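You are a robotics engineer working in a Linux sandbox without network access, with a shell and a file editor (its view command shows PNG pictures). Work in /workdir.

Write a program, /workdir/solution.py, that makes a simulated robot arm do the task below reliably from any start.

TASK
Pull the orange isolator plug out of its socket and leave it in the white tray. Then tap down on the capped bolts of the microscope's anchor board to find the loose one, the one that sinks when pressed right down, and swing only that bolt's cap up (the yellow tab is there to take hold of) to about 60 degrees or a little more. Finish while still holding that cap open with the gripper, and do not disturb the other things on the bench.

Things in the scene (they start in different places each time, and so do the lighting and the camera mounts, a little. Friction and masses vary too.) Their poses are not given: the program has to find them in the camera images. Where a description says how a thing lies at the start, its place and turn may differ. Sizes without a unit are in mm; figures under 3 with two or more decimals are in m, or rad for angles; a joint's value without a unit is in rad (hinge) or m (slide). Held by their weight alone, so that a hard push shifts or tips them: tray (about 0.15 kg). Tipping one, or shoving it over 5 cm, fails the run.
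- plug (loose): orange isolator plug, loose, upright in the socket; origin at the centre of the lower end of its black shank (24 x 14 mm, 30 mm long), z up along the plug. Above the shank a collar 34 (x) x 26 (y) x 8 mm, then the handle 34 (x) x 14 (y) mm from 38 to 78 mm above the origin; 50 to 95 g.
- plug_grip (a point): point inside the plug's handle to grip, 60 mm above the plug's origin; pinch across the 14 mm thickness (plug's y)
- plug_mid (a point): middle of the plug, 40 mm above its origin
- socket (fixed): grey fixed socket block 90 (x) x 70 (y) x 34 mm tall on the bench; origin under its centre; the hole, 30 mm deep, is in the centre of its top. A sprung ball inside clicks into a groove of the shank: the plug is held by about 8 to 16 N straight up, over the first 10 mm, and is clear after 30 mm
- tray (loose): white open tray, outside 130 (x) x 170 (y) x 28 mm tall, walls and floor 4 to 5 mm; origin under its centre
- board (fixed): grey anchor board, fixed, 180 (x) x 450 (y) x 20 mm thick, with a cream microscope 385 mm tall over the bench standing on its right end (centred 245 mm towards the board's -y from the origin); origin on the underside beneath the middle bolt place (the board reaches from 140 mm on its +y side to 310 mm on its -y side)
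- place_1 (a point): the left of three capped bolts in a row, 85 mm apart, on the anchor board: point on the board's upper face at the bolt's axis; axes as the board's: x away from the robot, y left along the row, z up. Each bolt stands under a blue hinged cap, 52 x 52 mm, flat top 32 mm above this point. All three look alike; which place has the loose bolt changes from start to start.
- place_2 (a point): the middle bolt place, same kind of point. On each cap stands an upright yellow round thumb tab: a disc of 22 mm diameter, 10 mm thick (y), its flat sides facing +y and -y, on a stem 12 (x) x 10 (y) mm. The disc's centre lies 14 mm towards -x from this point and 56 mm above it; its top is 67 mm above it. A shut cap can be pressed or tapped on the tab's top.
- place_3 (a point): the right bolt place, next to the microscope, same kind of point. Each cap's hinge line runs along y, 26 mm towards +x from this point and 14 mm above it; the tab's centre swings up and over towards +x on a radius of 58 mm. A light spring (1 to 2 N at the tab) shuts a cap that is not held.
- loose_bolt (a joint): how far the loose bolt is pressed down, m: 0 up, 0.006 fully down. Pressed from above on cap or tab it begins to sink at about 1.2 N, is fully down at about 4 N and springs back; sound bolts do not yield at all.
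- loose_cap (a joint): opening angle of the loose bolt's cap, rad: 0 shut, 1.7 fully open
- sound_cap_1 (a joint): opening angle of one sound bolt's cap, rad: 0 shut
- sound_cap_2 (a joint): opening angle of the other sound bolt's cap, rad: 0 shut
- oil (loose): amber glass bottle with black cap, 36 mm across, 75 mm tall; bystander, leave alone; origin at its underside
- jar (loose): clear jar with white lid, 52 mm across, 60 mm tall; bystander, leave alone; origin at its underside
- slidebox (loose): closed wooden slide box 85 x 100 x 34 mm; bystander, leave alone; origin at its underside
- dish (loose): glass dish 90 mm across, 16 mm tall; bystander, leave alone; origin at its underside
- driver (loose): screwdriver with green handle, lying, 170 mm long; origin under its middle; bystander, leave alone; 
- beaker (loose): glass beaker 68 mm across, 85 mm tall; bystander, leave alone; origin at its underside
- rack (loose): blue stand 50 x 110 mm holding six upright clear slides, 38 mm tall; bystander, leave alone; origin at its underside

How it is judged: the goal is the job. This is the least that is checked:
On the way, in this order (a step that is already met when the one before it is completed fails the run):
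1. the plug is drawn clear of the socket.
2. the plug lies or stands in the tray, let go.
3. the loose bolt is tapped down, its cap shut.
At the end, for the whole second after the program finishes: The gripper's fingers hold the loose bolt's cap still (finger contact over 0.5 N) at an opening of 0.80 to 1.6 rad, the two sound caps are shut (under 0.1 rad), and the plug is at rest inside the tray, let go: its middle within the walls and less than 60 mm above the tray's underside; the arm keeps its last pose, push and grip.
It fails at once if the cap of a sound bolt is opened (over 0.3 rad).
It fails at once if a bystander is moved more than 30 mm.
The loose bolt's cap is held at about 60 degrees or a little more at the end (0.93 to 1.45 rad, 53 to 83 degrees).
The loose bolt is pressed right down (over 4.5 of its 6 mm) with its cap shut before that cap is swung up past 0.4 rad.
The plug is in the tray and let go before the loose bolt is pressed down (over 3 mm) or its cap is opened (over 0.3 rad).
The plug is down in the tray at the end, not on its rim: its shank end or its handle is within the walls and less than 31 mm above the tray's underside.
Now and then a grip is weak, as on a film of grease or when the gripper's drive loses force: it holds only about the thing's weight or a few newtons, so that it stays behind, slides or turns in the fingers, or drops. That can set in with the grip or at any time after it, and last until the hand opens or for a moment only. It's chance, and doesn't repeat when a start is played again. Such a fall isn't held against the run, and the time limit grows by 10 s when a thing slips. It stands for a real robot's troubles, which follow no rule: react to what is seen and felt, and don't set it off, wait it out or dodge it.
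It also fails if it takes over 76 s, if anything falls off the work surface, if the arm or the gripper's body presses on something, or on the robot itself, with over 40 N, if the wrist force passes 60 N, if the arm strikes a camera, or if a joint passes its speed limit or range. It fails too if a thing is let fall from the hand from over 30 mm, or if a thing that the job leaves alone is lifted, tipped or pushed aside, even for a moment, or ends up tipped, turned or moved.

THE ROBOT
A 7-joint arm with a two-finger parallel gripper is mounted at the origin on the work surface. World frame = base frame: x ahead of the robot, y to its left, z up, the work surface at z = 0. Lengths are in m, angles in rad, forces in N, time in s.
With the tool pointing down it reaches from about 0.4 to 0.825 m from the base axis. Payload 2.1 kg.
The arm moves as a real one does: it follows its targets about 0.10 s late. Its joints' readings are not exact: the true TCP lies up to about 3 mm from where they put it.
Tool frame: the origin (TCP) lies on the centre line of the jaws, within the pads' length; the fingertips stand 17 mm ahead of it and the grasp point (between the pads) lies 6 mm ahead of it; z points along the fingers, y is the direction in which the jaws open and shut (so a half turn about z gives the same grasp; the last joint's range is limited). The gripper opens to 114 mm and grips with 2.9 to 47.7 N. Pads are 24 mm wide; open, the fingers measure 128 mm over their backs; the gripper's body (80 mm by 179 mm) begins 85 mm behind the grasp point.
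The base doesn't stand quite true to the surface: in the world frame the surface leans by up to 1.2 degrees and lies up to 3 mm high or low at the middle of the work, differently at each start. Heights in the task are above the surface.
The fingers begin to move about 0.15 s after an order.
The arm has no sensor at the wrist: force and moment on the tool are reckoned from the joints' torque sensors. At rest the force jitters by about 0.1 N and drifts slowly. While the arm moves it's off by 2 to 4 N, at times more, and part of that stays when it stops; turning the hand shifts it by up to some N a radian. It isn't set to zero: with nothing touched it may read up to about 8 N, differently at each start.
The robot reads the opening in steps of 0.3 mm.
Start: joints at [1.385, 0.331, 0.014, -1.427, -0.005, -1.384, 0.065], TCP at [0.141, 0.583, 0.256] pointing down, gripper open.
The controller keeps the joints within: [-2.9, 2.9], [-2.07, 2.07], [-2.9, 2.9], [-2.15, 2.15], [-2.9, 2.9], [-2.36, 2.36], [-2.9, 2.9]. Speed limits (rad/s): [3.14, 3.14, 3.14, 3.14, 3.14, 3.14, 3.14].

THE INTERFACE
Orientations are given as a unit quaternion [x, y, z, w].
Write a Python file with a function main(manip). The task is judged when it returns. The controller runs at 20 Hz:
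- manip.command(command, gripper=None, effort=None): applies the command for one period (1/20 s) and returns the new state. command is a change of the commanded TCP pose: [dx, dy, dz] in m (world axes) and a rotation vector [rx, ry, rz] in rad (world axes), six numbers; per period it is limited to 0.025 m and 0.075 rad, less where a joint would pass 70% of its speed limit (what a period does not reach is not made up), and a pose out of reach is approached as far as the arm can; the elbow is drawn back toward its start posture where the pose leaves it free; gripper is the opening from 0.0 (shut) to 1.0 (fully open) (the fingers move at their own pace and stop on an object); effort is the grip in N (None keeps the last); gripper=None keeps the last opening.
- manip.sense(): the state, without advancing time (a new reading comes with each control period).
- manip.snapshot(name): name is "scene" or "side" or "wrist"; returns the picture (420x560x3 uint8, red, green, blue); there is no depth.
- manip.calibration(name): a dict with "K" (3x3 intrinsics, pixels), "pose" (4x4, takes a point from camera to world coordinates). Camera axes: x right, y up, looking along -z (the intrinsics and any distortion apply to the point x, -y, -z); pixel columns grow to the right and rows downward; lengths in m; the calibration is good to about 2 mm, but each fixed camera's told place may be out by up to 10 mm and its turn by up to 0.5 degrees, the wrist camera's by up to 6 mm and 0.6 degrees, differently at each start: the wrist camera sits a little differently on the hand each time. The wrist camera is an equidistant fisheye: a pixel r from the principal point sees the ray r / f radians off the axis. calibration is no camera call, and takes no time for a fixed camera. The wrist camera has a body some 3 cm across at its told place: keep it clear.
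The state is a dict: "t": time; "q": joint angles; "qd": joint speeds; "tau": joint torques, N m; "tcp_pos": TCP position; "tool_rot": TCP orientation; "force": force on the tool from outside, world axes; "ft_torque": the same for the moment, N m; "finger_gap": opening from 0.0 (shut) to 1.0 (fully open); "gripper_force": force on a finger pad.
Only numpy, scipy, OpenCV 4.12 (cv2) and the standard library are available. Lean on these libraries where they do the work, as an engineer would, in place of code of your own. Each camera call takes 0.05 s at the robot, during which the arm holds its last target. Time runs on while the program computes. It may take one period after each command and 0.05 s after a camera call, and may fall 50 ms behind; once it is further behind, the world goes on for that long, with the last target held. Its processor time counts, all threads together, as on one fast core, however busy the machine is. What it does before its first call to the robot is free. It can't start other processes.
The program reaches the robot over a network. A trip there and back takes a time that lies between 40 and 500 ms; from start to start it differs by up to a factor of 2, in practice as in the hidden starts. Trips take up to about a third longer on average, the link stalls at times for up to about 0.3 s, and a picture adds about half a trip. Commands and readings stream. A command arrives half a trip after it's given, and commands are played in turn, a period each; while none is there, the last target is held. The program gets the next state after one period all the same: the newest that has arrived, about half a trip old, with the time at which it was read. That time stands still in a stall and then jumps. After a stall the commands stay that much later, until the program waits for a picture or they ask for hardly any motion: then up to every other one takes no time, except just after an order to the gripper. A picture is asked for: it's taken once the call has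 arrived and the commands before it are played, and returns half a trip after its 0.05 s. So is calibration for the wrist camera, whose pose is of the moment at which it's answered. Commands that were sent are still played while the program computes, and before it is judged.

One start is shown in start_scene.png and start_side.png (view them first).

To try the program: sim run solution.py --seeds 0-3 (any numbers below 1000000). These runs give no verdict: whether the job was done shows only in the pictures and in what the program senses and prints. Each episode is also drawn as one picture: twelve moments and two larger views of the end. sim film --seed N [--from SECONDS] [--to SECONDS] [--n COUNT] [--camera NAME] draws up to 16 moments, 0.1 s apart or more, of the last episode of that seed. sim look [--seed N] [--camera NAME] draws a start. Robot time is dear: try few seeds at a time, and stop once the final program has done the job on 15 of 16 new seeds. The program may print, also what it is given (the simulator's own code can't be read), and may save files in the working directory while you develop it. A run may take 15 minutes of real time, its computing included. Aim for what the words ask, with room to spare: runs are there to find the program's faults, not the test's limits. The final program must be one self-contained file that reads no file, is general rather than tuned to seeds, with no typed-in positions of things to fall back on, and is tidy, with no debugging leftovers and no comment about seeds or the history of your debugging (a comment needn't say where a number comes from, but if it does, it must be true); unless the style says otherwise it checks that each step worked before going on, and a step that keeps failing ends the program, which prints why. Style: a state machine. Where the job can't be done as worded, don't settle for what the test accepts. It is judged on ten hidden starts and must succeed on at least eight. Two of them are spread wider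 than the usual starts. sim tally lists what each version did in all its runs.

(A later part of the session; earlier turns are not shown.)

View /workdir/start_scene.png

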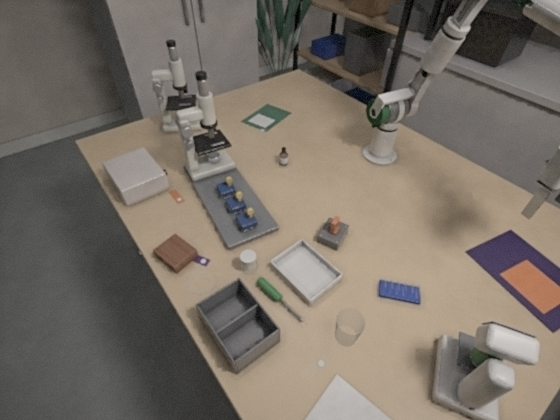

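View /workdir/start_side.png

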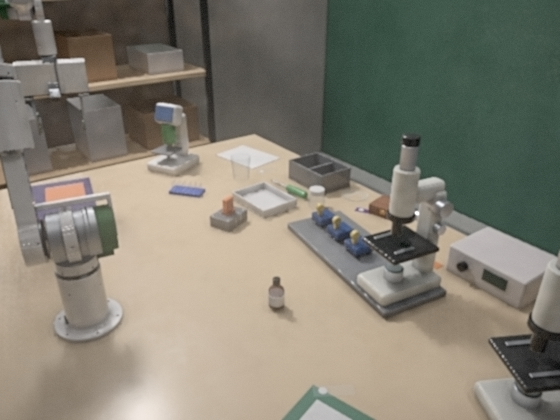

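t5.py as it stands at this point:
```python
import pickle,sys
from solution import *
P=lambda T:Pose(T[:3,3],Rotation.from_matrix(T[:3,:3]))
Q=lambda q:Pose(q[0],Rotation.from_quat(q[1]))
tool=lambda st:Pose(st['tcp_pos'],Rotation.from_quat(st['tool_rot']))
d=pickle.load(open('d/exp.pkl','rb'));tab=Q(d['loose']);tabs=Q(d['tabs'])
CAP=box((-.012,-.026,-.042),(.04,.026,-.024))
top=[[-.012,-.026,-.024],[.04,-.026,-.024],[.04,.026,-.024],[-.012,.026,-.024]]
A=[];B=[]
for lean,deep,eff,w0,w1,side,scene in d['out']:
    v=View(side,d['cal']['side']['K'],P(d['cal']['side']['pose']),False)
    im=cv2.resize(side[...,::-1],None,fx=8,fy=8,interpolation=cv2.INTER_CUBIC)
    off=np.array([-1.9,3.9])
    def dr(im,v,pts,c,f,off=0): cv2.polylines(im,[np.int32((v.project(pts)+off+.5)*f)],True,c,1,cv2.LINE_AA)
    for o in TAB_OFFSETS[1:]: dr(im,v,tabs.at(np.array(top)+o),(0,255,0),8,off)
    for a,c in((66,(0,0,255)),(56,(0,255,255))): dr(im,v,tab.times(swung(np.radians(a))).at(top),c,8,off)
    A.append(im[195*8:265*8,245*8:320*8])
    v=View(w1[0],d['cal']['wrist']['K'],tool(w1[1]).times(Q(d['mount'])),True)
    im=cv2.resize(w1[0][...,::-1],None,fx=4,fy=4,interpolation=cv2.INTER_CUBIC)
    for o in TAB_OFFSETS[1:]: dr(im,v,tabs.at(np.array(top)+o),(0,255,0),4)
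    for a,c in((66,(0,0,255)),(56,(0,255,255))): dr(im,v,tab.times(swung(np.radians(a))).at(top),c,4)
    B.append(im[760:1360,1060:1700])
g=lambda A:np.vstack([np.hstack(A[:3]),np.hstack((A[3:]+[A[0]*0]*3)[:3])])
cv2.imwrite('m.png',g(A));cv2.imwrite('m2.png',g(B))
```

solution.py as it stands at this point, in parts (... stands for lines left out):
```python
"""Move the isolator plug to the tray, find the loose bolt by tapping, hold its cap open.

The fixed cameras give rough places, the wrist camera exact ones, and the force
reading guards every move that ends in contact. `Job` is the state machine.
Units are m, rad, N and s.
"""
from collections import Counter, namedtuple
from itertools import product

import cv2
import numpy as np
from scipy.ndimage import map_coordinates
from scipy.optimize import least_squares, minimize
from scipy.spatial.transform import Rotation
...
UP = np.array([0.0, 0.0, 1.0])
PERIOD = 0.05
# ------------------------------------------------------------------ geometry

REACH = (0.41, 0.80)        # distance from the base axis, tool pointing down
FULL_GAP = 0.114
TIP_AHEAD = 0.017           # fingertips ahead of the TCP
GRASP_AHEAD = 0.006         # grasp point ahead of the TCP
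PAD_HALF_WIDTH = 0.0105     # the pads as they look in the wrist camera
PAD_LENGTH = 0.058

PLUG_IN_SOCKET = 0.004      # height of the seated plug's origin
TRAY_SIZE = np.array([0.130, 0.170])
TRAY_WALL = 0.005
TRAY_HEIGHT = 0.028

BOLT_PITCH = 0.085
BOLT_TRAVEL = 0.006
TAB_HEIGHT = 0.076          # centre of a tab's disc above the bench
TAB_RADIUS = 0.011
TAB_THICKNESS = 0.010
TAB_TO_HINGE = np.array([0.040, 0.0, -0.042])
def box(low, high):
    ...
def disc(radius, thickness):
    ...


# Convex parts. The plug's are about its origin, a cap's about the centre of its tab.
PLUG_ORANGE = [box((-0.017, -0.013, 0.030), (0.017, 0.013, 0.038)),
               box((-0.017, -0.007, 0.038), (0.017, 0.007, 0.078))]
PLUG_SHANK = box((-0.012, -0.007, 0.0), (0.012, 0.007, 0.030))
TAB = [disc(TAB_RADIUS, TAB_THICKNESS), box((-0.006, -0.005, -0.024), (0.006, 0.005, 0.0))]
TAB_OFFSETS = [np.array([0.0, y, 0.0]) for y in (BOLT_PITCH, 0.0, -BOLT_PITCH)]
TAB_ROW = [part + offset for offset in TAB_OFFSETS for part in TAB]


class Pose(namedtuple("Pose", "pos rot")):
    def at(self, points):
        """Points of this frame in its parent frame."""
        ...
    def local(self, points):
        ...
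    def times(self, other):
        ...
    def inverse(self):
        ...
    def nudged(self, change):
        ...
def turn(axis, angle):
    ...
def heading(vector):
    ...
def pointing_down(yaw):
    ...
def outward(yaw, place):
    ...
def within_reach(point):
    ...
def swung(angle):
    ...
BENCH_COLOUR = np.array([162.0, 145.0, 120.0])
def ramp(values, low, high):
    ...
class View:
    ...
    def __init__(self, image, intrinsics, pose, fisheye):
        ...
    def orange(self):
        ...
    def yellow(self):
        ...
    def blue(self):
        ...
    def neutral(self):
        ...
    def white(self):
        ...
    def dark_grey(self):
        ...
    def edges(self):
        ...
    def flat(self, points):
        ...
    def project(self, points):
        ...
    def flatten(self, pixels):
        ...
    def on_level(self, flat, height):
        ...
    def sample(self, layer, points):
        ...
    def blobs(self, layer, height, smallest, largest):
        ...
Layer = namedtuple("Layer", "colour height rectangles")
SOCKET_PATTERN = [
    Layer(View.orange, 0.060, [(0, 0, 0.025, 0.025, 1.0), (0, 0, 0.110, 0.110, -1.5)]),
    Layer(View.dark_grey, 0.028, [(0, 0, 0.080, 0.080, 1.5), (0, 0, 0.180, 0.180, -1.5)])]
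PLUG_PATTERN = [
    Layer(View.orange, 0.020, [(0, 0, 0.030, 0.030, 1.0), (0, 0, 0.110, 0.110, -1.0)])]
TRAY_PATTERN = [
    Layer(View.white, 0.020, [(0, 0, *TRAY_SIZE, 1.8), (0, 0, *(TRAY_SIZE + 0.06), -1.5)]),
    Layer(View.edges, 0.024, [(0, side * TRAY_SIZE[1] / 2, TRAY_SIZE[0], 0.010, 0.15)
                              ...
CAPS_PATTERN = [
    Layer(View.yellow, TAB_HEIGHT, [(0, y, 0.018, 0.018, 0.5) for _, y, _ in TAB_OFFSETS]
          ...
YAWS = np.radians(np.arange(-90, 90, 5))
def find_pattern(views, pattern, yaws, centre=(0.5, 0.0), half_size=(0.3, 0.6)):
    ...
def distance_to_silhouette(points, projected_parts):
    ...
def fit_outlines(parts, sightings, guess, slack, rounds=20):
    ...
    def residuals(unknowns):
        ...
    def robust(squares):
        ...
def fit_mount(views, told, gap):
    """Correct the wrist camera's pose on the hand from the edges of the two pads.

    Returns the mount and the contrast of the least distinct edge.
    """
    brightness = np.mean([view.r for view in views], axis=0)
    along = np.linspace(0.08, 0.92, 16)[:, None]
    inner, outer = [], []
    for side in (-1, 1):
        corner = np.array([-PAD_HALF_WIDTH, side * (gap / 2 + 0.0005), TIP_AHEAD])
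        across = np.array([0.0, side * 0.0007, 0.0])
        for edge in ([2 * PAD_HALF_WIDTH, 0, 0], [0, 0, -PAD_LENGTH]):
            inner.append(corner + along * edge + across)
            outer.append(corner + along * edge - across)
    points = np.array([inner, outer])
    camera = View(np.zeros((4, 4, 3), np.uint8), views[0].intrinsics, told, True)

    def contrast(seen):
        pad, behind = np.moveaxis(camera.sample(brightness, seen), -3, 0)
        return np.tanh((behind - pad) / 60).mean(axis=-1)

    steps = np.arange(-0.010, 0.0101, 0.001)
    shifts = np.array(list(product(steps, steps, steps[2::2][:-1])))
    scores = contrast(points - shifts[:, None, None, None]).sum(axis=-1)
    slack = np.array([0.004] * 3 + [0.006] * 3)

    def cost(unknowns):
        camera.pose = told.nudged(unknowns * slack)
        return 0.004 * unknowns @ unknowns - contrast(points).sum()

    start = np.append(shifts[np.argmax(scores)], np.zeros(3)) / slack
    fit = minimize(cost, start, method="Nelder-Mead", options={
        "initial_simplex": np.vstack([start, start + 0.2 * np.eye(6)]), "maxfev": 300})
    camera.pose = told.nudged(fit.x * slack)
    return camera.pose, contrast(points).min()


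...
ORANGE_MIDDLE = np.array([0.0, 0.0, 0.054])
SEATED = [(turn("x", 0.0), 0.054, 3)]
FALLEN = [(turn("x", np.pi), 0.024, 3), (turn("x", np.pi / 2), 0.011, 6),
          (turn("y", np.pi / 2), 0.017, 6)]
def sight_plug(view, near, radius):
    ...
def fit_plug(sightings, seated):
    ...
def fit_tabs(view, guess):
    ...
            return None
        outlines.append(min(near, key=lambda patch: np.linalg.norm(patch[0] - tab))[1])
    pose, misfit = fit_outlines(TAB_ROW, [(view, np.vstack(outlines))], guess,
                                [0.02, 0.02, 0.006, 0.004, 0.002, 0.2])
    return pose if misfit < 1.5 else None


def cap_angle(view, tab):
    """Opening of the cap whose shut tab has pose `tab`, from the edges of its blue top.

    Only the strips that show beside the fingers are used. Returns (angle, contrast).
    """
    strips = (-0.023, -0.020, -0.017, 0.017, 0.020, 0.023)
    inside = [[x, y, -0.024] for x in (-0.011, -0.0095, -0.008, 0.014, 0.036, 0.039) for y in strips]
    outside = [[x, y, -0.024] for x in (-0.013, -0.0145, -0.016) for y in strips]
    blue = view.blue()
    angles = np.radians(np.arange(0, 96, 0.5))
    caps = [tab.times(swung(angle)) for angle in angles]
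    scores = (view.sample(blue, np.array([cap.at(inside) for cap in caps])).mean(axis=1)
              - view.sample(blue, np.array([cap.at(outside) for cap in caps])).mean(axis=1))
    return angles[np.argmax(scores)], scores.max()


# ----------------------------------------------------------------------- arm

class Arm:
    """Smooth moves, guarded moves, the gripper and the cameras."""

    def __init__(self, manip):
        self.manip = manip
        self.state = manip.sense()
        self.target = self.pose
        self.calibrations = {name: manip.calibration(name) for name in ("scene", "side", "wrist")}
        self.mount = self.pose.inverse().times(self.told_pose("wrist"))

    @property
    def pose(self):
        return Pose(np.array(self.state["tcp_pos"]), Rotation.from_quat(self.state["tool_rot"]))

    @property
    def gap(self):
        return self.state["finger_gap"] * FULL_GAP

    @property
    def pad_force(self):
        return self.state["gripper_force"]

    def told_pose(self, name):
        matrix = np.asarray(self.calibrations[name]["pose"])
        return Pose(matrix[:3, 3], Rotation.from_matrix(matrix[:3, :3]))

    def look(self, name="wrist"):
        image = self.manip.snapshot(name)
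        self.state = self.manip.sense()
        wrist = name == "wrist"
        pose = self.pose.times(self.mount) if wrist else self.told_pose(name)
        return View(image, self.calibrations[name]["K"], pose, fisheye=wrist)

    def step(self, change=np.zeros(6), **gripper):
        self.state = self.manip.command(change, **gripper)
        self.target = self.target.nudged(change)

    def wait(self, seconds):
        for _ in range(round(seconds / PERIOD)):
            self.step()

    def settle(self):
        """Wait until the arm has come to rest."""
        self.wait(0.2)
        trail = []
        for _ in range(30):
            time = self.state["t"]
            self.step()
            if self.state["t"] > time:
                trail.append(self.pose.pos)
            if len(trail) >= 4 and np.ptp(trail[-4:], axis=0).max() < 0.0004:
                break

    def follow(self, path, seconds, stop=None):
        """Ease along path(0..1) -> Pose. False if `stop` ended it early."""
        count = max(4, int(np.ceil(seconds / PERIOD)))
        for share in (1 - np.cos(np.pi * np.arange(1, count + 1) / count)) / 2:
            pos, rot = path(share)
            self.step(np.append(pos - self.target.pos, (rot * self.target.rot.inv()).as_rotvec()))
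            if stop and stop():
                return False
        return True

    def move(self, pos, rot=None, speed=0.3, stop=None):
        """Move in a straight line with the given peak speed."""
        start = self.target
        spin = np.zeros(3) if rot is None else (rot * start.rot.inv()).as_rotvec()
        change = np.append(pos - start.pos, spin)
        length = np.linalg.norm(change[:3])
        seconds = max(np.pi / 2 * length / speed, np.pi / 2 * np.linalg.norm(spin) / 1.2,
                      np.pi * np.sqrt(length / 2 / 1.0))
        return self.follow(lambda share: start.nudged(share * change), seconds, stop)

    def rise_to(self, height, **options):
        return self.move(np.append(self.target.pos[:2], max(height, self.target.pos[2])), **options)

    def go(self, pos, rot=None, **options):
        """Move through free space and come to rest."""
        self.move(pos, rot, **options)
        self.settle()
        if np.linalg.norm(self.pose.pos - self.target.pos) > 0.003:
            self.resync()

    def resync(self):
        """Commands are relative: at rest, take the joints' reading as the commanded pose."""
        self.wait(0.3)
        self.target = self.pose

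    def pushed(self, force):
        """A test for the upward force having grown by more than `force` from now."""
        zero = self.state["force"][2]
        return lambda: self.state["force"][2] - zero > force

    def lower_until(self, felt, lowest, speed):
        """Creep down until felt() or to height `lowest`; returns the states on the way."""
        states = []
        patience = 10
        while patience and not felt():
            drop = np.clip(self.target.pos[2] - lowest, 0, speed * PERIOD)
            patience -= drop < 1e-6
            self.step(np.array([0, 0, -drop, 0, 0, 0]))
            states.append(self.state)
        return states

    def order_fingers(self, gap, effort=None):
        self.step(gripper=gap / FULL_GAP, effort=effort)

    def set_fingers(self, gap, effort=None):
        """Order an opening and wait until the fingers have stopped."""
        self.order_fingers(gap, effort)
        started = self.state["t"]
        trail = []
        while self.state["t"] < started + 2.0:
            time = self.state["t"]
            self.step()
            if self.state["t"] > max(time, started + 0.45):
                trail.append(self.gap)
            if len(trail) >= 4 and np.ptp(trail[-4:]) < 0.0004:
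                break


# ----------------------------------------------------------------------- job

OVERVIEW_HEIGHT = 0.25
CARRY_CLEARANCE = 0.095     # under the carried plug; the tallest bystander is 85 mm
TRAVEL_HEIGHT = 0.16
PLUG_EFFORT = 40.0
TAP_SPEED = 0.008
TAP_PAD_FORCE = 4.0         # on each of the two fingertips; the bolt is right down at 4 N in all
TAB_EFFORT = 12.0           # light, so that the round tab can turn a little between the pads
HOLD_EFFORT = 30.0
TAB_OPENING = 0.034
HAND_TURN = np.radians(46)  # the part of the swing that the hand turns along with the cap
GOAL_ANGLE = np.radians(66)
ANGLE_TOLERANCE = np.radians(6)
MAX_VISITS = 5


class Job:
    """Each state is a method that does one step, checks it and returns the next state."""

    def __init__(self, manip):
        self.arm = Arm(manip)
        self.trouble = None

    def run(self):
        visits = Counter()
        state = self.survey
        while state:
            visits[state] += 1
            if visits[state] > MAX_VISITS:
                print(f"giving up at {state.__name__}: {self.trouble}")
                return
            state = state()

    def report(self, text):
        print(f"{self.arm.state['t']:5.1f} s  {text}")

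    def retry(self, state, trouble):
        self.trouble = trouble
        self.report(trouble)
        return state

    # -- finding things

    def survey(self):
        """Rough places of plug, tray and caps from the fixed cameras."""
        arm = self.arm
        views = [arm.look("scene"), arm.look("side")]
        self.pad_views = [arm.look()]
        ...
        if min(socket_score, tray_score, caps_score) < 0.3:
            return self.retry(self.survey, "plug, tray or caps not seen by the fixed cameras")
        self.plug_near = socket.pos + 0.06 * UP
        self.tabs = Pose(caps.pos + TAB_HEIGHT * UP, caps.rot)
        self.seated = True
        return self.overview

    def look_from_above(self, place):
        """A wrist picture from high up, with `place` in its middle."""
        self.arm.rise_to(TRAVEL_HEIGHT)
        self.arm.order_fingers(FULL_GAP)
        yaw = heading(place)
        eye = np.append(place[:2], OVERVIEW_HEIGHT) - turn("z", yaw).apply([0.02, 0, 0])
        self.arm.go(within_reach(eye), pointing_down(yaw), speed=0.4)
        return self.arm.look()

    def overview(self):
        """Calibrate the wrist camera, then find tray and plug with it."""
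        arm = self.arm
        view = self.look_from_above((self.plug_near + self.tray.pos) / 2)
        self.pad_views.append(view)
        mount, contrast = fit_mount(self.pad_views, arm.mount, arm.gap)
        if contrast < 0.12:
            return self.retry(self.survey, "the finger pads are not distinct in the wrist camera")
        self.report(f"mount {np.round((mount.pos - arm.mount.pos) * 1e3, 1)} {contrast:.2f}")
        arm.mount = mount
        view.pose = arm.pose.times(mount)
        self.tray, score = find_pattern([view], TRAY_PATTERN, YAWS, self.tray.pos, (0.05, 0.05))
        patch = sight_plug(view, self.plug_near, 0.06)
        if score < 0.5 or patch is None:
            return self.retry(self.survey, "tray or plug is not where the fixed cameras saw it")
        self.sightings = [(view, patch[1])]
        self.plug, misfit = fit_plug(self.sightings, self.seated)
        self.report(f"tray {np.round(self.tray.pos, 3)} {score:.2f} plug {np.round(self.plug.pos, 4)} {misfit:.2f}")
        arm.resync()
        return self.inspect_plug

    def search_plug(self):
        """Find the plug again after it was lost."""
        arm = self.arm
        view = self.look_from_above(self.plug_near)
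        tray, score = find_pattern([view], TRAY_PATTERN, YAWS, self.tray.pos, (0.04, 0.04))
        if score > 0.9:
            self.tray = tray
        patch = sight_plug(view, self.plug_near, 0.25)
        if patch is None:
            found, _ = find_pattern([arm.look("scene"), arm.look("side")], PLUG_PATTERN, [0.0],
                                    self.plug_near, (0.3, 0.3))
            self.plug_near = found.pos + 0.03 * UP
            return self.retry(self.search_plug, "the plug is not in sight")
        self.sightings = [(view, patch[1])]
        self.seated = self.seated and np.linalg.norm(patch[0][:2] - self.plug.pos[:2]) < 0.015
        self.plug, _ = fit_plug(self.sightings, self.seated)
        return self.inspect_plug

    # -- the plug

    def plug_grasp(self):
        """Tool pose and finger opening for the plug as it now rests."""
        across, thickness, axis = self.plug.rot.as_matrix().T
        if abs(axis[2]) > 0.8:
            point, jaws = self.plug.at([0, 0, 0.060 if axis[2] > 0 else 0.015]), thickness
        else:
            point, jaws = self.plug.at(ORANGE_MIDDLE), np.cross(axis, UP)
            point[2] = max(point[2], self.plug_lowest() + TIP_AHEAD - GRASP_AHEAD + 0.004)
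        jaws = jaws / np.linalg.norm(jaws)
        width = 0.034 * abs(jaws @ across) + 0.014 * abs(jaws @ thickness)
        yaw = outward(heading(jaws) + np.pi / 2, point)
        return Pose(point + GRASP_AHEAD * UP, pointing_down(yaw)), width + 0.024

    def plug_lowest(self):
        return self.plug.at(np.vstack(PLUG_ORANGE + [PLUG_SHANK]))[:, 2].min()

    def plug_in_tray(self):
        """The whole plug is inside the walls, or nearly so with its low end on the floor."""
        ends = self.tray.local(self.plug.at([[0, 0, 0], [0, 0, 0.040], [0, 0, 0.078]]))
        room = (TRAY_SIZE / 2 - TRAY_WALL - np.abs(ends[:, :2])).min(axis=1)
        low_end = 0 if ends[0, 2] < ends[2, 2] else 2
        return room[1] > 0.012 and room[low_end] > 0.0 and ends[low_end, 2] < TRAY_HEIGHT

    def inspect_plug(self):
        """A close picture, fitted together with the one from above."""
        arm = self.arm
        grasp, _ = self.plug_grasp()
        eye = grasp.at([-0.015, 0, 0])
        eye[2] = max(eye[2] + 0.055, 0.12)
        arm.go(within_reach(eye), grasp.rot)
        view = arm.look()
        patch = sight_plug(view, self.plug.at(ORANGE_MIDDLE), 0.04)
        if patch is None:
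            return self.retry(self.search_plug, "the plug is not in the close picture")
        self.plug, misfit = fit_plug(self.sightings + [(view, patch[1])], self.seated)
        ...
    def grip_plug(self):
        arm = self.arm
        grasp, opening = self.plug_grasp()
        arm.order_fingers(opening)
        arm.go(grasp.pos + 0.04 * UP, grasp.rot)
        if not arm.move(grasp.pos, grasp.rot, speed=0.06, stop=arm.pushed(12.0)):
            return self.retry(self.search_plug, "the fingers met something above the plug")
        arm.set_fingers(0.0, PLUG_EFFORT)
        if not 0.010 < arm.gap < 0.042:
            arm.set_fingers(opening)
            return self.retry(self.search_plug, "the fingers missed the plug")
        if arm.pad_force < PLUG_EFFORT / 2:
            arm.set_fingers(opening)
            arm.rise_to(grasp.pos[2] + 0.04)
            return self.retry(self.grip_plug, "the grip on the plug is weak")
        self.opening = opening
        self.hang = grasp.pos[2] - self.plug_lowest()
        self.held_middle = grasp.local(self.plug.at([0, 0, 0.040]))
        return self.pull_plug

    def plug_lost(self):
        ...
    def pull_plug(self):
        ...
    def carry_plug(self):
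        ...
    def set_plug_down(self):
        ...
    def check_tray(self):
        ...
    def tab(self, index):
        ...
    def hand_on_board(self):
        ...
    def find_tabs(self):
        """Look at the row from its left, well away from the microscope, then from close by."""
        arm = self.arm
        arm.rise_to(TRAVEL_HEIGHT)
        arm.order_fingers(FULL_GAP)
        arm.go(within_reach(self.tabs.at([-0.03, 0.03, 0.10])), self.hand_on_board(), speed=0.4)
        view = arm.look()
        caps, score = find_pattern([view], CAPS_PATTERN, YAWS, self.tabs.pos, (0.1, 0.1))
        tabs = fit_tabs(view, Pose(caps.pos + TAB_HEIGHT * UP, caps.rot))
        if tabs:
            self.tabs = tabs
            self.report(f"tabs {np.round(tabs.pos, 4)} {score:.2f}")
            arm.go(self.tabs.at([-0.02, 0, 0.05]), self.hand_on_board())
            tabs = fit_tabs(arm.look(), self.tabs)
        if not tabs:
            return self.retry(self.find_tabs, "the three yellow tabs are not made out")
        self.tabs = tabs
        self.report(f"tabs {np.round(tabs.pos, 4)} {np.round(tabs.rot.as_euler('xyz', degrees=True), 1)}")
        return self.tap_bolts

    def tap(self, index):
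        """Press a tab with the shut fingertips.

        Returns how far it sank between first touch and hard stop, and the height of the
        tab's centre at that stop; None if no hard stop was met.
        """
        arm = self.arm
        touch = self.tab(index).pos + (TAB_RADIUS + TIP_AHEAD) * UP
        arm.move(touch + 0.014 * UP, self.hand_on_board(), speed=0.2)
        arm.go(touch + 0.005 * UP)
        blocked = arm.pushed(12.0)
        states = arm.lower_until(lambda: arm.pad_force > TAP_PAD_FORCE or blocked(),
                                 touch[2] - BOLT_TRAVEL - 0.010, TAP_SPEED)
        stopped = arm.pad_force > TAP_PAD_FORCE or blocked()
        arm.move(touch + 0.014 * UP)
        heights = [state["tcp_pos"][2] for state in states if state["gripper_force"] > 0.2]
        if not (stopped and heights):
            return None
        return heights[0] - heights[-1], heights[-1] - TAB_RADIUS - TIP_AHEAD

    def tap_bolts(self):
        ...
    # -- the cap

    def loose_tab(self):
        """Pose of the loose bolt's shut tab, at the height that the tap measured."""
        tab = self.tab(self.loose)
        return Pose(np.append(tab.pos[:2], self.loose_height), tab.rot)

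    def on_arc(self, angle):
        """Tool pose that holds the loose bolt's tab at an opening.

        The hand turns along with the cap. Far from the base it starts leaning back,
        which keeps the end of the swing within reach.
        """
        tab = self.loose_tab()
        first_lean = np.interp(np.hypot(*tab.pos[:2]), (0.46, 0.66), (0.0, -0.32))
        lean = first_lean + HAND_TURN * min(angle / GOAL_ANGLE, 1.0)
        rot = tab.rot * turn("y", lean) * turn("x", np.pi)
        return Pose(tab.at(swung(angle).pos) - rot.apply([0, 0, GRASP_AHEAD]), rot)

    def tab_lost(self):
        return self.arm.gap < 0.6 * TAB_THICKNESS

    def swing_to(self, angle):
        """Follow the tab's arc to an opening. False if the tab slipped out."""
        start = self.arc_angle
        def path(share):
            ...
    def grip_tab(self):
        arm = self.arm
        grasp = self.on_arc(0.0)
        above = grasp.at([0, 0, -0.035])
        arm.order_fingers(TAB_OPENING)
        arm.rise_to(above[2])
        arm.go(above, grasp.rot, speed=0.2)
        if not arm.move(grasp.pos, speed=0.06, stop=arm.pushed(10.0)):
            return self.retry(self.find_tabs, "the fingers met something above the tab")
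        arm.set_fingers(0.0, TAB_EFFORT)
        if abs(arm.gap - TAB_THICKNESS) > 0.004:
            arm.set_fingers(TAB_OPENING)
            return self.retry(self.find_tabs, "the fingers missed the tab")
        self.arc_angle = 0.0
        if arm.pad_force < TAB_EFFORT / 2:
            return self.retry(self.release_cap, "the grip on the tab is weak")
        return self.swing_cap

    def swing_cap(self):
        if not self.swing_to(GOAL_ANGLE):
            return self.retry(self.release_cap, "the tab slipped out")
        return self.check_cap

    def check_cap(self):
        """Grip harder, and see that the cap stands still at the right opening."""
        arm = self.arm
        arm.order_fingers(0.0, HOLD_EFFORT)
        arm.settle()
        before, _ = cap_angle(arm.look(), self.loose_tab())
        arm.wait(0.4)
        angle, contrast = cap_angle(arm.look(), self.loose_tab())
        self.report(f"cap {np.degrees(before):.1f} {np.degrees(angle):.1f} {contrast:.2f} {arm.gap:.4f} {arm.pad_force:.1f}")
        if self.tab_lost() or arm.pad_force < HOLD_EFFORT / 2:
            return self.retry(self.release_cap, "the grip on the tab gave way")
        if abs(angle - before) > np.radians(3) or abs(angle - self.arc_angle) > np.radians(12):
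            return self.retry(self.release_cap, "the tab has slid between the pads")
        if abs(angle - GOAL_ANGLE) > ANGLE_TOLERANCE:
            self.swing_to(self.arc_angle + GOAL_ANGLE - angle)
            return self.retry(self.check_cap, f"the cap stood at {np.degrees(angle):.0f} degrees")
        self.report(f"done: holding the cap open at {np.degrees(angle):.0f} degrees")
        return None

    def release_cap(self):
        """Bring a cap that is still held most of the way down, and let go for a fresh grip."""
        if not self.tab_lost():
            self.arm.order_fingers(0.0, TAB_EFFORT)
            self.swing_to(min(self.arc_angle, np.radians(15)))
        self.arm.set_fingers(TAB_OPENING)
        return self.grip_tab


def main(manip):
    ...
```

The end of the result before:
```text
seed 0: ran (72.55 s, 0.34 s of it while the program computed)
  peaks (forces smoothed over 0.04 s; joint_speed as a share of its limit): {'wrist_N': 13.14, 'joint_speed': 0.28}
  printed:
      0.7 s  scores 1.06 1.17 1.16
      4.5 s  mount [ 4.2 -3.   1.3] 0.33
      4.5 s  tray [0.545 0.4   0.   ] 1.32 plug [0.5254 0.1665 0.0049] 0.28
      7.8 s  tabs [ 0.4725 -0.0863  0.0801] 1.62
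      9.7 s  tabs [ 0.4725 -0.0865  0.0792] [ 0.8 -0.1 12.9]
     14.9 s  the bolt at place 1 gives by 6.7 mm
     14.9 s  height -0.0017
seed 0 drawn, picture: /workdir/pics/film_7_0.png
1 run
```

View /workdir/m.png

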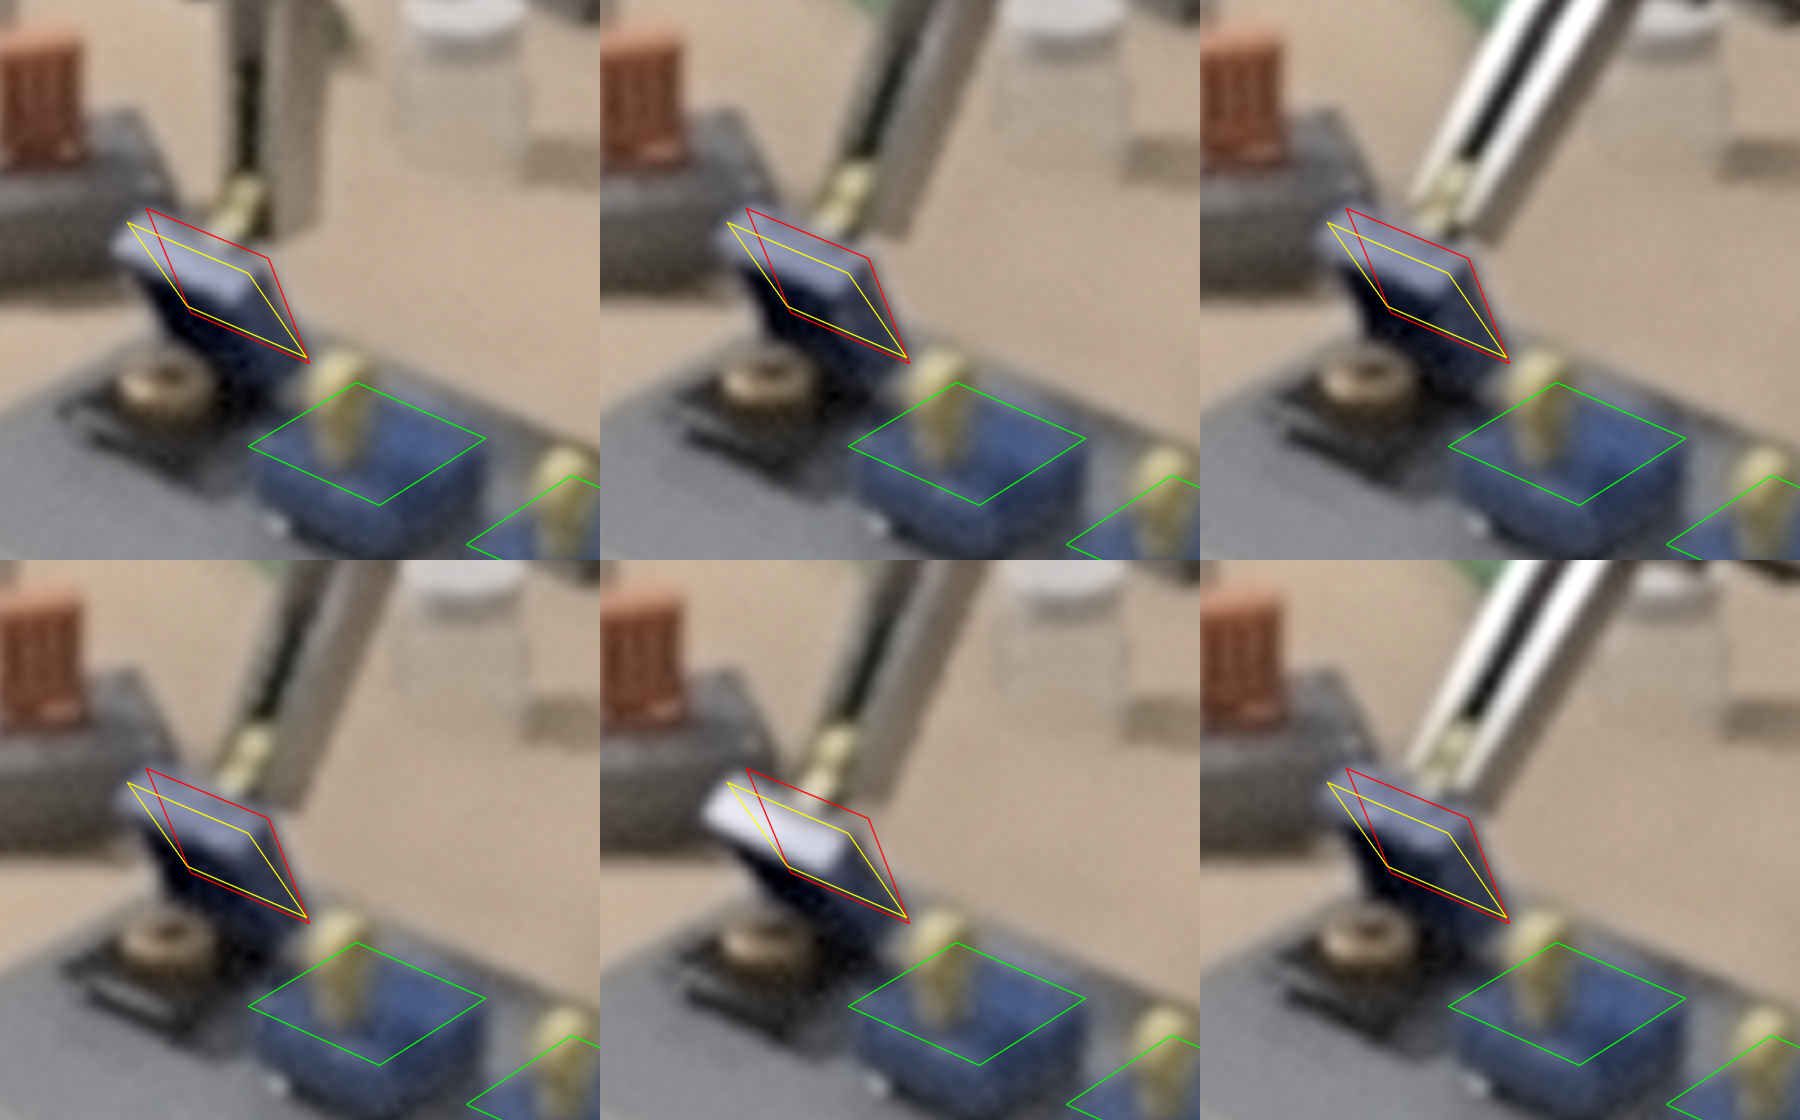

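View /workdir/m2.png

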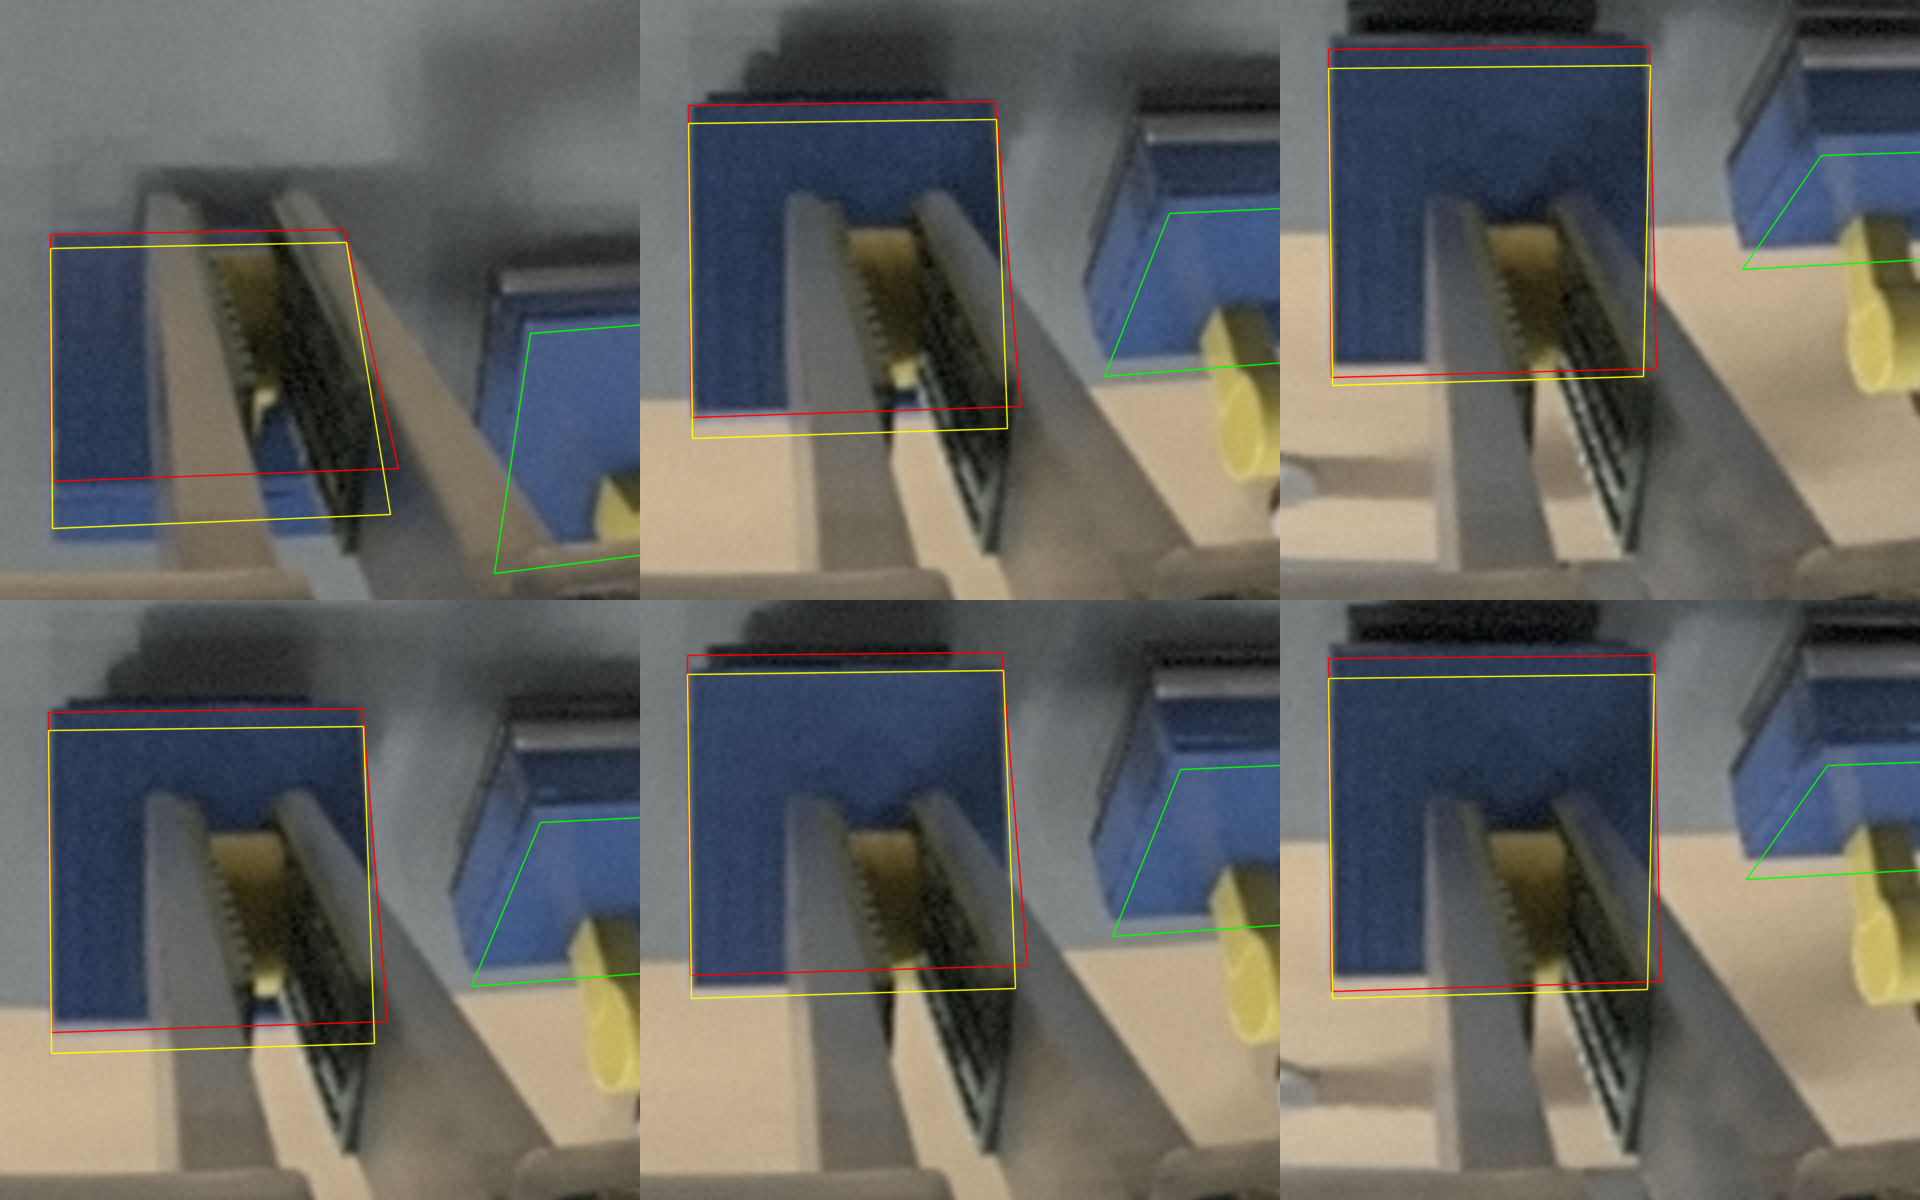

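```bash
cd /workdir; cat >> t5.py <<'E'
np.set_printoptions(precision=1,suppress=True)
for lean,deep,eff,w0,w1,side,scene in d['out']:
    for a,w,l in ((0,w0,0),(GOAL_ANGLE,w1,lean)):
        T=tool(w[1]);print(lean,round(w[1]['t'],1),tab.times(swung(a)).local(T.at([0,0,GRASP_AHEAD-deep]))*1e3,(tab.rot.inv()*T.rot*turn('x',np.pi)).as_rotvec(degrees=True),w[1]['force'],round(w[1]['gripper_force']),np.round(w[1]['q']*10))
E
python3 t5.py
```

```text
0 17.8 [ 0.1 -0.4  0.1] [-0.  -0.   0.2] [ 6.5 -6.2 -4.4] 12 [  2.   2.  -1. -20.   1.  -9.  -2.]
0 20.9 [ 0.1 -0.5  0.3] [-0. -0. -0.] [ 4.7 -6.5 -2.7] 12 [  2.   3.  -1. -18.   0. -10.  -2.]
30 27.8 [ 0.1 -0.4  0.1] [-0.  -0.   0.1] [ 8.5 -4.  -2.1] 12 [  2.   2.  -1. -20.   0.  -9.  -2.]
30 31.2 [-0.2 -0.4  0.3] [-0.1 30.   0. ] [ 2.2 -6.7 -5.7] 12 [  1.   6.   0. -15.  -0. -16.  -1.]
46 38.2 [-0.  -0.4  0. ] [-0.  -0.   0.1] [ 8.7 -5.5 -2. ] 12 [  1.   2.  -1. -20.   0.  -9.  -2.]
46 41.3 [ 0.2 -0.4 -1. ] [-0.  46.1 -0.1] [ -3.1  -6.4 -11.4] 12 [  1.   8.   0. -13.  -1. -19.  -1.]
30 48.0 [-0.  -0.4  0. ] [-0. -0.  0.] [ 8.3 -4.2 -0.8] 12 [  1.   2.  -1. -20.   0.  -9.  -2.]
30 51.2 [-0.2 -0.5 -0. ] [-0.1 30.   0. ] [ 0.9 -6.5 -6.6] 12 [  1.   6.   0. -15.  -1. -16.  -1.]
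30 57.6 [ 0.  -0.4  0. ] [-0.  -0.   0.1] [ 7.1 -4.3 -0.6] 25 [  1.   2.  -1. -20.   0.  -9.  -2.]
30 60.7 [-5.3 -0.5 -6.6] [-0.  31.4 -0.1] [-2.2 -6.6 -7.1] 25 [  1.   6.   0. -15.  -1. -16.  -1.]
46 67.8 [-0.  -0.4  0. ] [-0.  -0.   0.1] [ 8.7 -5.2 -1.2] 12 [  1.   2.  -1. -20.   0.  -9.  -2.]
46 70.8 [ 0.6 -0.3 -0.1] [-0.  45.9 -0. ] [-0.2 -6.9 -9.8] 12 [  1.   8.   0. -13.  -1. -19.  -1.]
```

```bash
cd /workdir; python3 - <<'E'
s=open('solution.py').read()
def rep(a,b):
    global s
    assert s.count(a)==1,a
    s=s.replace(a,b)
def between(a,b,new):
    global s
    i=s.index(a);j=s.index(b,i);s=s[:i]+new+s[j:]
rep("side * (gap / 2 + 0.0005)","side * (gap / 2 + PAD_INSET)")
rep("PAD_LENGTH = 0.058\n","PAD_LENGTH = 0.058\nPAD_INSET = 0.001           # their visible faces lie this far outside the opening\n")
rep("TAB_OFFSETS = [","CAP = box((-0.012, -0.026, -0.038), (0.040, 0.026, -0.024))\nTAB_OFFSETS = [")
rep("TRAY_SIZE = np","SOCKET_SIZE = np.array([0.090, 0.070])\nSOCKET_HEIGHT = 0.034\nTRAY_SIZE = np")
between('def cap_angle','# ----------------------------------------------------------------------- arm','''def cap_angle(view, tab):
    """Opening of the held cap whose shut tab has pose `tab`; None if it is not made out.

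    Matches the cap's silhouette along the strip that shows beside the fingers.
    """
    strip = tab.times(swung(np.radians(60))).at(
        list(product(np.arange(-0.030, 0.055, 0.0005), (0.018, 0.020, 0.022), [-0.024])))
    blue, flat = view.sample(view.blue(), strip), view.flat(strip)
    if np.ptp(blue) < 0.3:
        return None
    angles = np.radians(np.arange(40, 90, 0.5))
    covered = [ramp(distance_to_silhouette(flat, [view.flat(tab.times(swung(angle)).at(CAP))]),
                    1.0, -1.0) for angle in angles]
    match = np.corrcoef(blue, covered)[0, 1:]
    return angles[np.argmax(match)] if match.max() > 0.75 else None


''')
between("TAB_EFFORT = 12.0","MAX_VISITS",'''TAB_OPENING = 0.034
TAB_AHEAD = 0.002           # the gripped tab's centre ahead of the TCP
TAB_EFFORT = 10.0           # light, so that the round tab can turn between the pads
HOLD_EFFORT = 30.0
GOAL_ANGLE = np.radians(66)
TAB_CREEP = np.radians(3)   # what the cap falls behind the hand as the tab turns in the grip
GOOD_ANGLES = np.radians([59, 77])
''')
rep('''        self.trouble = None
''','''        self.trouble = None
        self.vantages = cycle((0.0, 1.0, -1.0))
''')
rep("import product","import cycle, product")
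between("    def look_from_above","        self.pad_views.append",'''    def look_from_above(self, place, yaw):
        """A wrist picture of `place` from high up; each time from a somewhat different side."""
        self.arm.rise_to(TRAVEL_HEIGHT)
        self.arm.order_fingers(FULL_GAP)
        yaw = outward(yaw, place) + 0.4 * next(self.vantages)
        eye = np.append(place[:2], OVERVIEW_HEIGHT) - turn("z", yaw).apply([0.02, 0, 0])
        self.arm.go(within_reach(eye), pointing_down(yaw), speed=0.4)
        return self.arm.look()

    def overview(self):
        """Calibrate the wrist camera, then find tray and plug with it."""
        arm = self.arm
        view = self.look_from_above((self.plug_near + self.tray.pos) / 2,
                                    heading(self.plug_near - self.tray.pos) + np.pi / 2)
''')
rep("view = self.look_from_above(self.plug_near)","view = self.look_from_above(self.plug_near, heading(self.plug_near))")
rep('''        arm.resync()
        return self.inspect_plug''','''        self.socket = Pose(self.plug.pos - PLUG_IN_SOCKET * UP, self.plug.rot)
        arm.resync()
        return self.inspect_plug''')
between("    def plug_grasp","    def plug_lowest",'''    def plug_grasp(self):
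        """Tool pose and finger opening for the plug as it now rests."""
        across, thickness, axis = self.plug.rot.as_matrix().T
        if abs(axis[2]) > 0.8:
            options = [(0.060 if axis[2] > 0 else 0.015, thickness, 0.014)]
        else:
            side = np.cross(axis, UP) / np.hypot(*axis[:2])
            width = 0.034 * abs(side @ across) + 0.014 * abs(side @ thickness)
            options = [(along, side, width) for along in (0.054, 0.068, 0.014)]
            if abs(axis[2]) < 0.3:
                options.append((0.039, axis, 0.078))
        grasps = []
        for along, jaws, width in options:
            pos = self.plug.at([0, 0, along]) + GRASP_AHEAD * UP
            pos[2] = max(pos[2], self.plug_lowest() + TIP_AHEAD + 0.003)
            rot = pointing_down(outward(heading(jaws) + np.pi / 2, pos))
            grasps.append((Pose(pos, rot), width + (0.024 if self.seated else 0.016)))
        return max(grasps, key=lambda grasp: min(self.finger_room(*grasp), 0.004))

    def finger_room(self, grasp, opening):
        """Distance from the open fingertips to the socket and the tray's walls."""
        tips = grasp.at([[x, side * (opening / 2 + y), TIP_AHEAD] for side in (-1, 1)
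                         for x in (-0.012, 0.0, 0.012) for y in (0.0, 0.004, 0.008)])
        at_socket, at_tray = self.socket.local(tips), self.tray.local(tips)
        off_socket = (np.abs(at_socket[:, :2]) - SOCKET_SIZE / 2).max(axis=1)
        off_wall = np.abs((np.abs(at_tray[:, :2]) - (TRAY_SIZE - TRAY_WALL) / 2).max(axis=1))
        return min(np.maximum(off_socket, at_socket[:, 2] - SOCKET_HEIGHT).min(),
                   np.maximum(off_wall - TRAY_WALL, at_tray[:, 2] - TRAY_HEIGHT).min())

''')
rep('''        if not arm.move(grasp.pos, grasp.rot, speed=0.06, stop=arm.pushed(12.0)):
            return self.retry(self.search_plug, "the fingers met something above the plug")
''','''        blocked = arm.pushed(8.0)
        if not arm.move(grasp.pos, speed=0.06 if self.seated else 0.025, stop=blocked):
            arm.move(arm.pose.pos + 0.001 * UP)
            if arm.pose.pos[2] > grasp.pos[2] + 0.007:
                return self.retry(self.search_plug, "the fingers met something beside the plug")
''')
rep("self.hang = grasp.pos[2] -","self.hang = arm.pose.pos[2] -")
rep("self.tabs.at([-0.03, 0.03, 0.10])","self.tabs.at([-0.03, 0.03, 0.10 + 0.02 * vantage])")
rep("self.tabs.at([-0.02, 0, 0.05])","self.tabs.at([-0.02 - 0.01 * vantage, 0, 0.05])")
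rep('''        arm.rise_to(TRAVEL_HEIGHT)
        arm.order_fingers(FULL_GAP)
        arm.go(within_reach(self.tabs''','''        vantage = self.vantage()
        arm.rise_to(TRAVEL_HEIGHT)
        arm.order_fingers(FULL_GAP)
        arm.go(within_reach(self.tabs''')
rep("0.4 * next(self.vantages)","0.4 * self.vantage()")
rep("        self.vantages = cycle((0.0, 1.0, -1.0))\n","        self.visit = 0\n")
rep("import cycle, product","import product")
rep('''            if visits[state] > MAX_VISITS:''','''            self.visit = visits[state]
            if self.visit > MAX_VISITS:''')
rep('''    # -- finding things
''','''    def vantage(self):
        """0, then 1, then -1: a state that is tried again looks from another side."""
        return self.visit % 3 - 1 if self.visit % 3 else -1

    # -- finding things
'''.replace("return self.visit % 3 - 1 if self.visit % 3 else -1","return (0, 1, -1)[(self.visit - 1) % 3]"))
rep("from high up; each time from a somewhat different side.","from high up.")
rep("touch + 0.005 * UP","touch + 0.006 * UP")
between("    def on_arc","    def tab_lost",'''    def on_arc(self, angle):
        """Tool pose that holds the loose bolt's tab at an opening.

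        The hand leans along with the cap by half its angle, so that the tab turns less in
        the grip; far from the base it leans less, to stay within reach.
        """
        tab = self.loose_tab()
        lean = angle * np.interp(np.hypot(*tab.pos[:2]), (0.58, 0.72), (0.47, 0.15))
        rot = tab.rot * turn("y", lean) * turn("x", np.pi)
        return Pose(tab.at(swung(angle).pos) - rot.apply([0, 0, TAB_AHEAD]), rot)

''')
rep("grasp.at([0, 0, -0.035])","grasp.pos + 0.038 * UP")
rep("self.swing_to(GOAL_ANGLE)","self.swing_to(GOAL_ANGLE + TAB_CREEP)")
between("    def check_cap","    def release_cap",'''    def check_cap(self):
        """Grip harder, and see that the cap stands still at the right opening."""
        arm = self.arm
        arm.settle()
        arm.order_fingers(0.0, HOLD_EFFORT)
        before = cap_angle(arm.look(), self.loose_tab())
        arm.wait(0.5)
        angle = cap_angle(arm.look(), self.loose_tab())
        self.report(f"cap {before} {angle} {arm.gap:.4f} {arm.pad_force:.1f} {np.round((arm.pose.pos - arm.target.pos) * 1e3, 1)}")
        if self.tab_lost() or arm.pad_force < HOLD_EFFORT / 2:
            return self.retry(self.release_cap, "the grip on the tab gave way")
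        if before is None or angle is None:
            self.report("done: the tab is held at the end of its arc; the cap's angle was not seen")
            return None
        if abs(angle - before) > np.radians(3) or abs(angle - self.arc_angle) > np.radians(15):
            return self.retry(self.release_cap, "the tab has slid between the pads")
        if not GOOD_ANGLES[0] <= angle <= GOOD_ANGLES[1]:
            arm.order_fingers(0.0, TAB_EFFORT)
            self.swing_to(self.arc_angle + 0.7 * (GOAL_ANGLE - angle))
            return self.retry(self.check_cap, f"the cap stood at {np.degrees(angle):.0f} degrees")
        self.report(f"done: holding the cap open at {np.degrees(angle):.0f} degrees")
        return None

''')
open('solution.py','w').write(s)
E
cat > t6.py <<'E'
import pickle
from solution import *
Q=lambda q:Pose(q[0],Rotation.from_quat(q[1]))
tool=lambda st:Pose(st['tcp_pos'],Rotation.from_quat(st['tool_rot']))
d=pickle.load(open('d/exp.pkl','rb'));tab=Q(d['loose']);m=Q(d['mount'])
for lean,deep,eff,w0,w1,side,scene in d['out']:
    print(lean,[np.degrees(cap_angle(View(w1[0],d['cal']['wrist']['K'],tool(w1[1]).times(Pose(m.pos+dz,m.rot)),True),tab) or 0).round(1) for dz in (0,np.array([.0005,0,-.0015]))])
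E
python3 t6.py;  cat solution.py dbg_tail.py > dbg.py; sim run dbg.py --seeds 2,13,20
```

```text
0 [np.float64(62.0), np.float64(61.5)]
30 [np.float64(73.0), np.float64(72.5)]
46 [np.float64(72.5), np.float64(72.5)]
30 [np.float64(74.5), np.float64(74.5)]
30 [np.float64(63.5), np.float64(63.5)]
46 [np.float64(73.0), np.float64(73.0)]
seed 2: ran (54.79 s, 0.73 s of it while the program computed)
  peaks (forces smoothed over 0.04 s; joint_speed as a share of its limit): {'wrist_N': 21.92, 'joint_speed': 0.35}
  printed:
      0.8 s  scores 0.95 0.99 0.75
      5.0 s  mount [ 6.4 -2.3 -2.1] 0.76
      5.0 s  tray [0.59  0.365 0.   ] 1.35 plug [0.5262 0.218  0.0043] 0.44
      7.5 s  plug [0.5271 0.2196 0.008 ] [ 1.  1. -8.] 0.46
     11.6 s  the plug slipped out while being lifted
     15.3 s  plug [0.5255 0.2193 0.0027] [ 2.  1. -9.] 0.42
     23.7 s  touch 0.0046 True
     26.9 s  plug [-0.0008  0.0011  0.004 ] [ -2.  -0. 170.] 0.56
     30.9 s  tabs [ 0.4366 -0.1851  0.0755] 1.57
     32.4 s  tabs [ 0.4367 -0.1859  0.0757] [  0.7   0.2 -16.6]
     37.5 s  the bolt at place 1 gives by 0.4 mm
     41.4 s  the bolt at place 2 gives by 0.4 mm
     46.2 s  the bolt at place 3 gives by 6.8 mm
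     46.2 s  height -0.0037
     53.1 s  cap 1.2479104151759457 1.2479104151759457 0.0101 30.0 [-0.3 -0.3 -0.1]
     53.1 s  done: holding the cap open at 72 degrees
    tag 58792
seed 13: ran (43.38 s, 0.62 s of it while the program computed)
  peaks (forces smoothed over 0.04 s; joint_speed as a share of its limit): {'wrist_N': 18.65, 'joint_speed': 0.4}
  printed:
      0.5 s  scores 0.93 1.18 0.99
      4.6 s  mount [ 2.3 -3.8  1.2] 0.63
      4.6 s  tray [0.59 0.15 0.  ] 1.37 plug [0.4536 0.1341 0.0037] 0.45
      7.9 s  plug [ 0.4551  0.1316 -0.0025] [ 1.  0. 12.] 0.93
     16.8 s  touch -0.0040 True
     19.8 s  plug [ 0.0008  0.0016 -0.0038] [ 2. -0. 11.] 0.54
     23.3 s  tabs [ 0.5526 -0.171   0.0798] 1.44
     25.5 s  tabs [ 0.5522 -0.1711  0.0791] [ 0.8  0.1 -7.9]
     30.6 s  the bolt at place 1 gives by 0.5 mm
     35.0 s  the bolt at place 2 gives by 6.6 mm
     35.0 s  height -0.0033
     41.7 s  cap 1.3002702927357754 1.3002702927357754 0.0101 30.0 [-0.9 -0.6 -0.3]
     41.7 s  done: holding the cap open at 74 degrees
    tag 29013
seed 20: ran (46.2 s, 0.58 s of it while the program computed)
  peaks (forces smoothed over 0.04 s; joint_speed as a share of its limit): {'wrist_N': 15.7, 'joint_speed': 0.46}
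  printed:
      0.5 s  scores 0.88 1.10 0.94
      4.6 s  mount [ 1.3 -1.5  0.7] 0.62
      4.6 s  tray [0.62  0.185 0.   ] 1.37 plug [0.3479 0.243  0.0039] 0.32
      7.6 s  plug [0.3503 0.2433 0.0081] [-0.  0. -2.] 0.50
     16.7 s  touch 0.0121 True
     19.4 s  plug [-0.0027 -0.0004  0.001 ] [-1. -0. -2.] 0.57
     21.9 s  tabs [ 0.5612 -0.1447  0.0852] 1.52
     23.4 s  tabs [ 0.5614 -0.1454  0.0843] [  0.1   0.  -19.3]
     28.7 s  the bolt at place 1 gives by 0.5 mm
     32.8 s  the bolt at place 2 gives by 0.5 mm
     37.4 s  the bolt at place 3 gives by 6.7 mm
     37.4 s  height -0.0028
     44.5 s  cap 1.3264502315156905 1.335176877775662 0.0101 30.0 [-0.2 -0.3  0.1]
     44.5 s  done: holding the cap open at 76 degrees
    tag 18246
seed 2 drawn, picture: /workdir/pics/film_10_2.png
seed 13 drawn, picture: /workdir/pics/film_10_13.png
seed 20 drawn, picture: /workdir/pics/film_10_20.png
3 run
```

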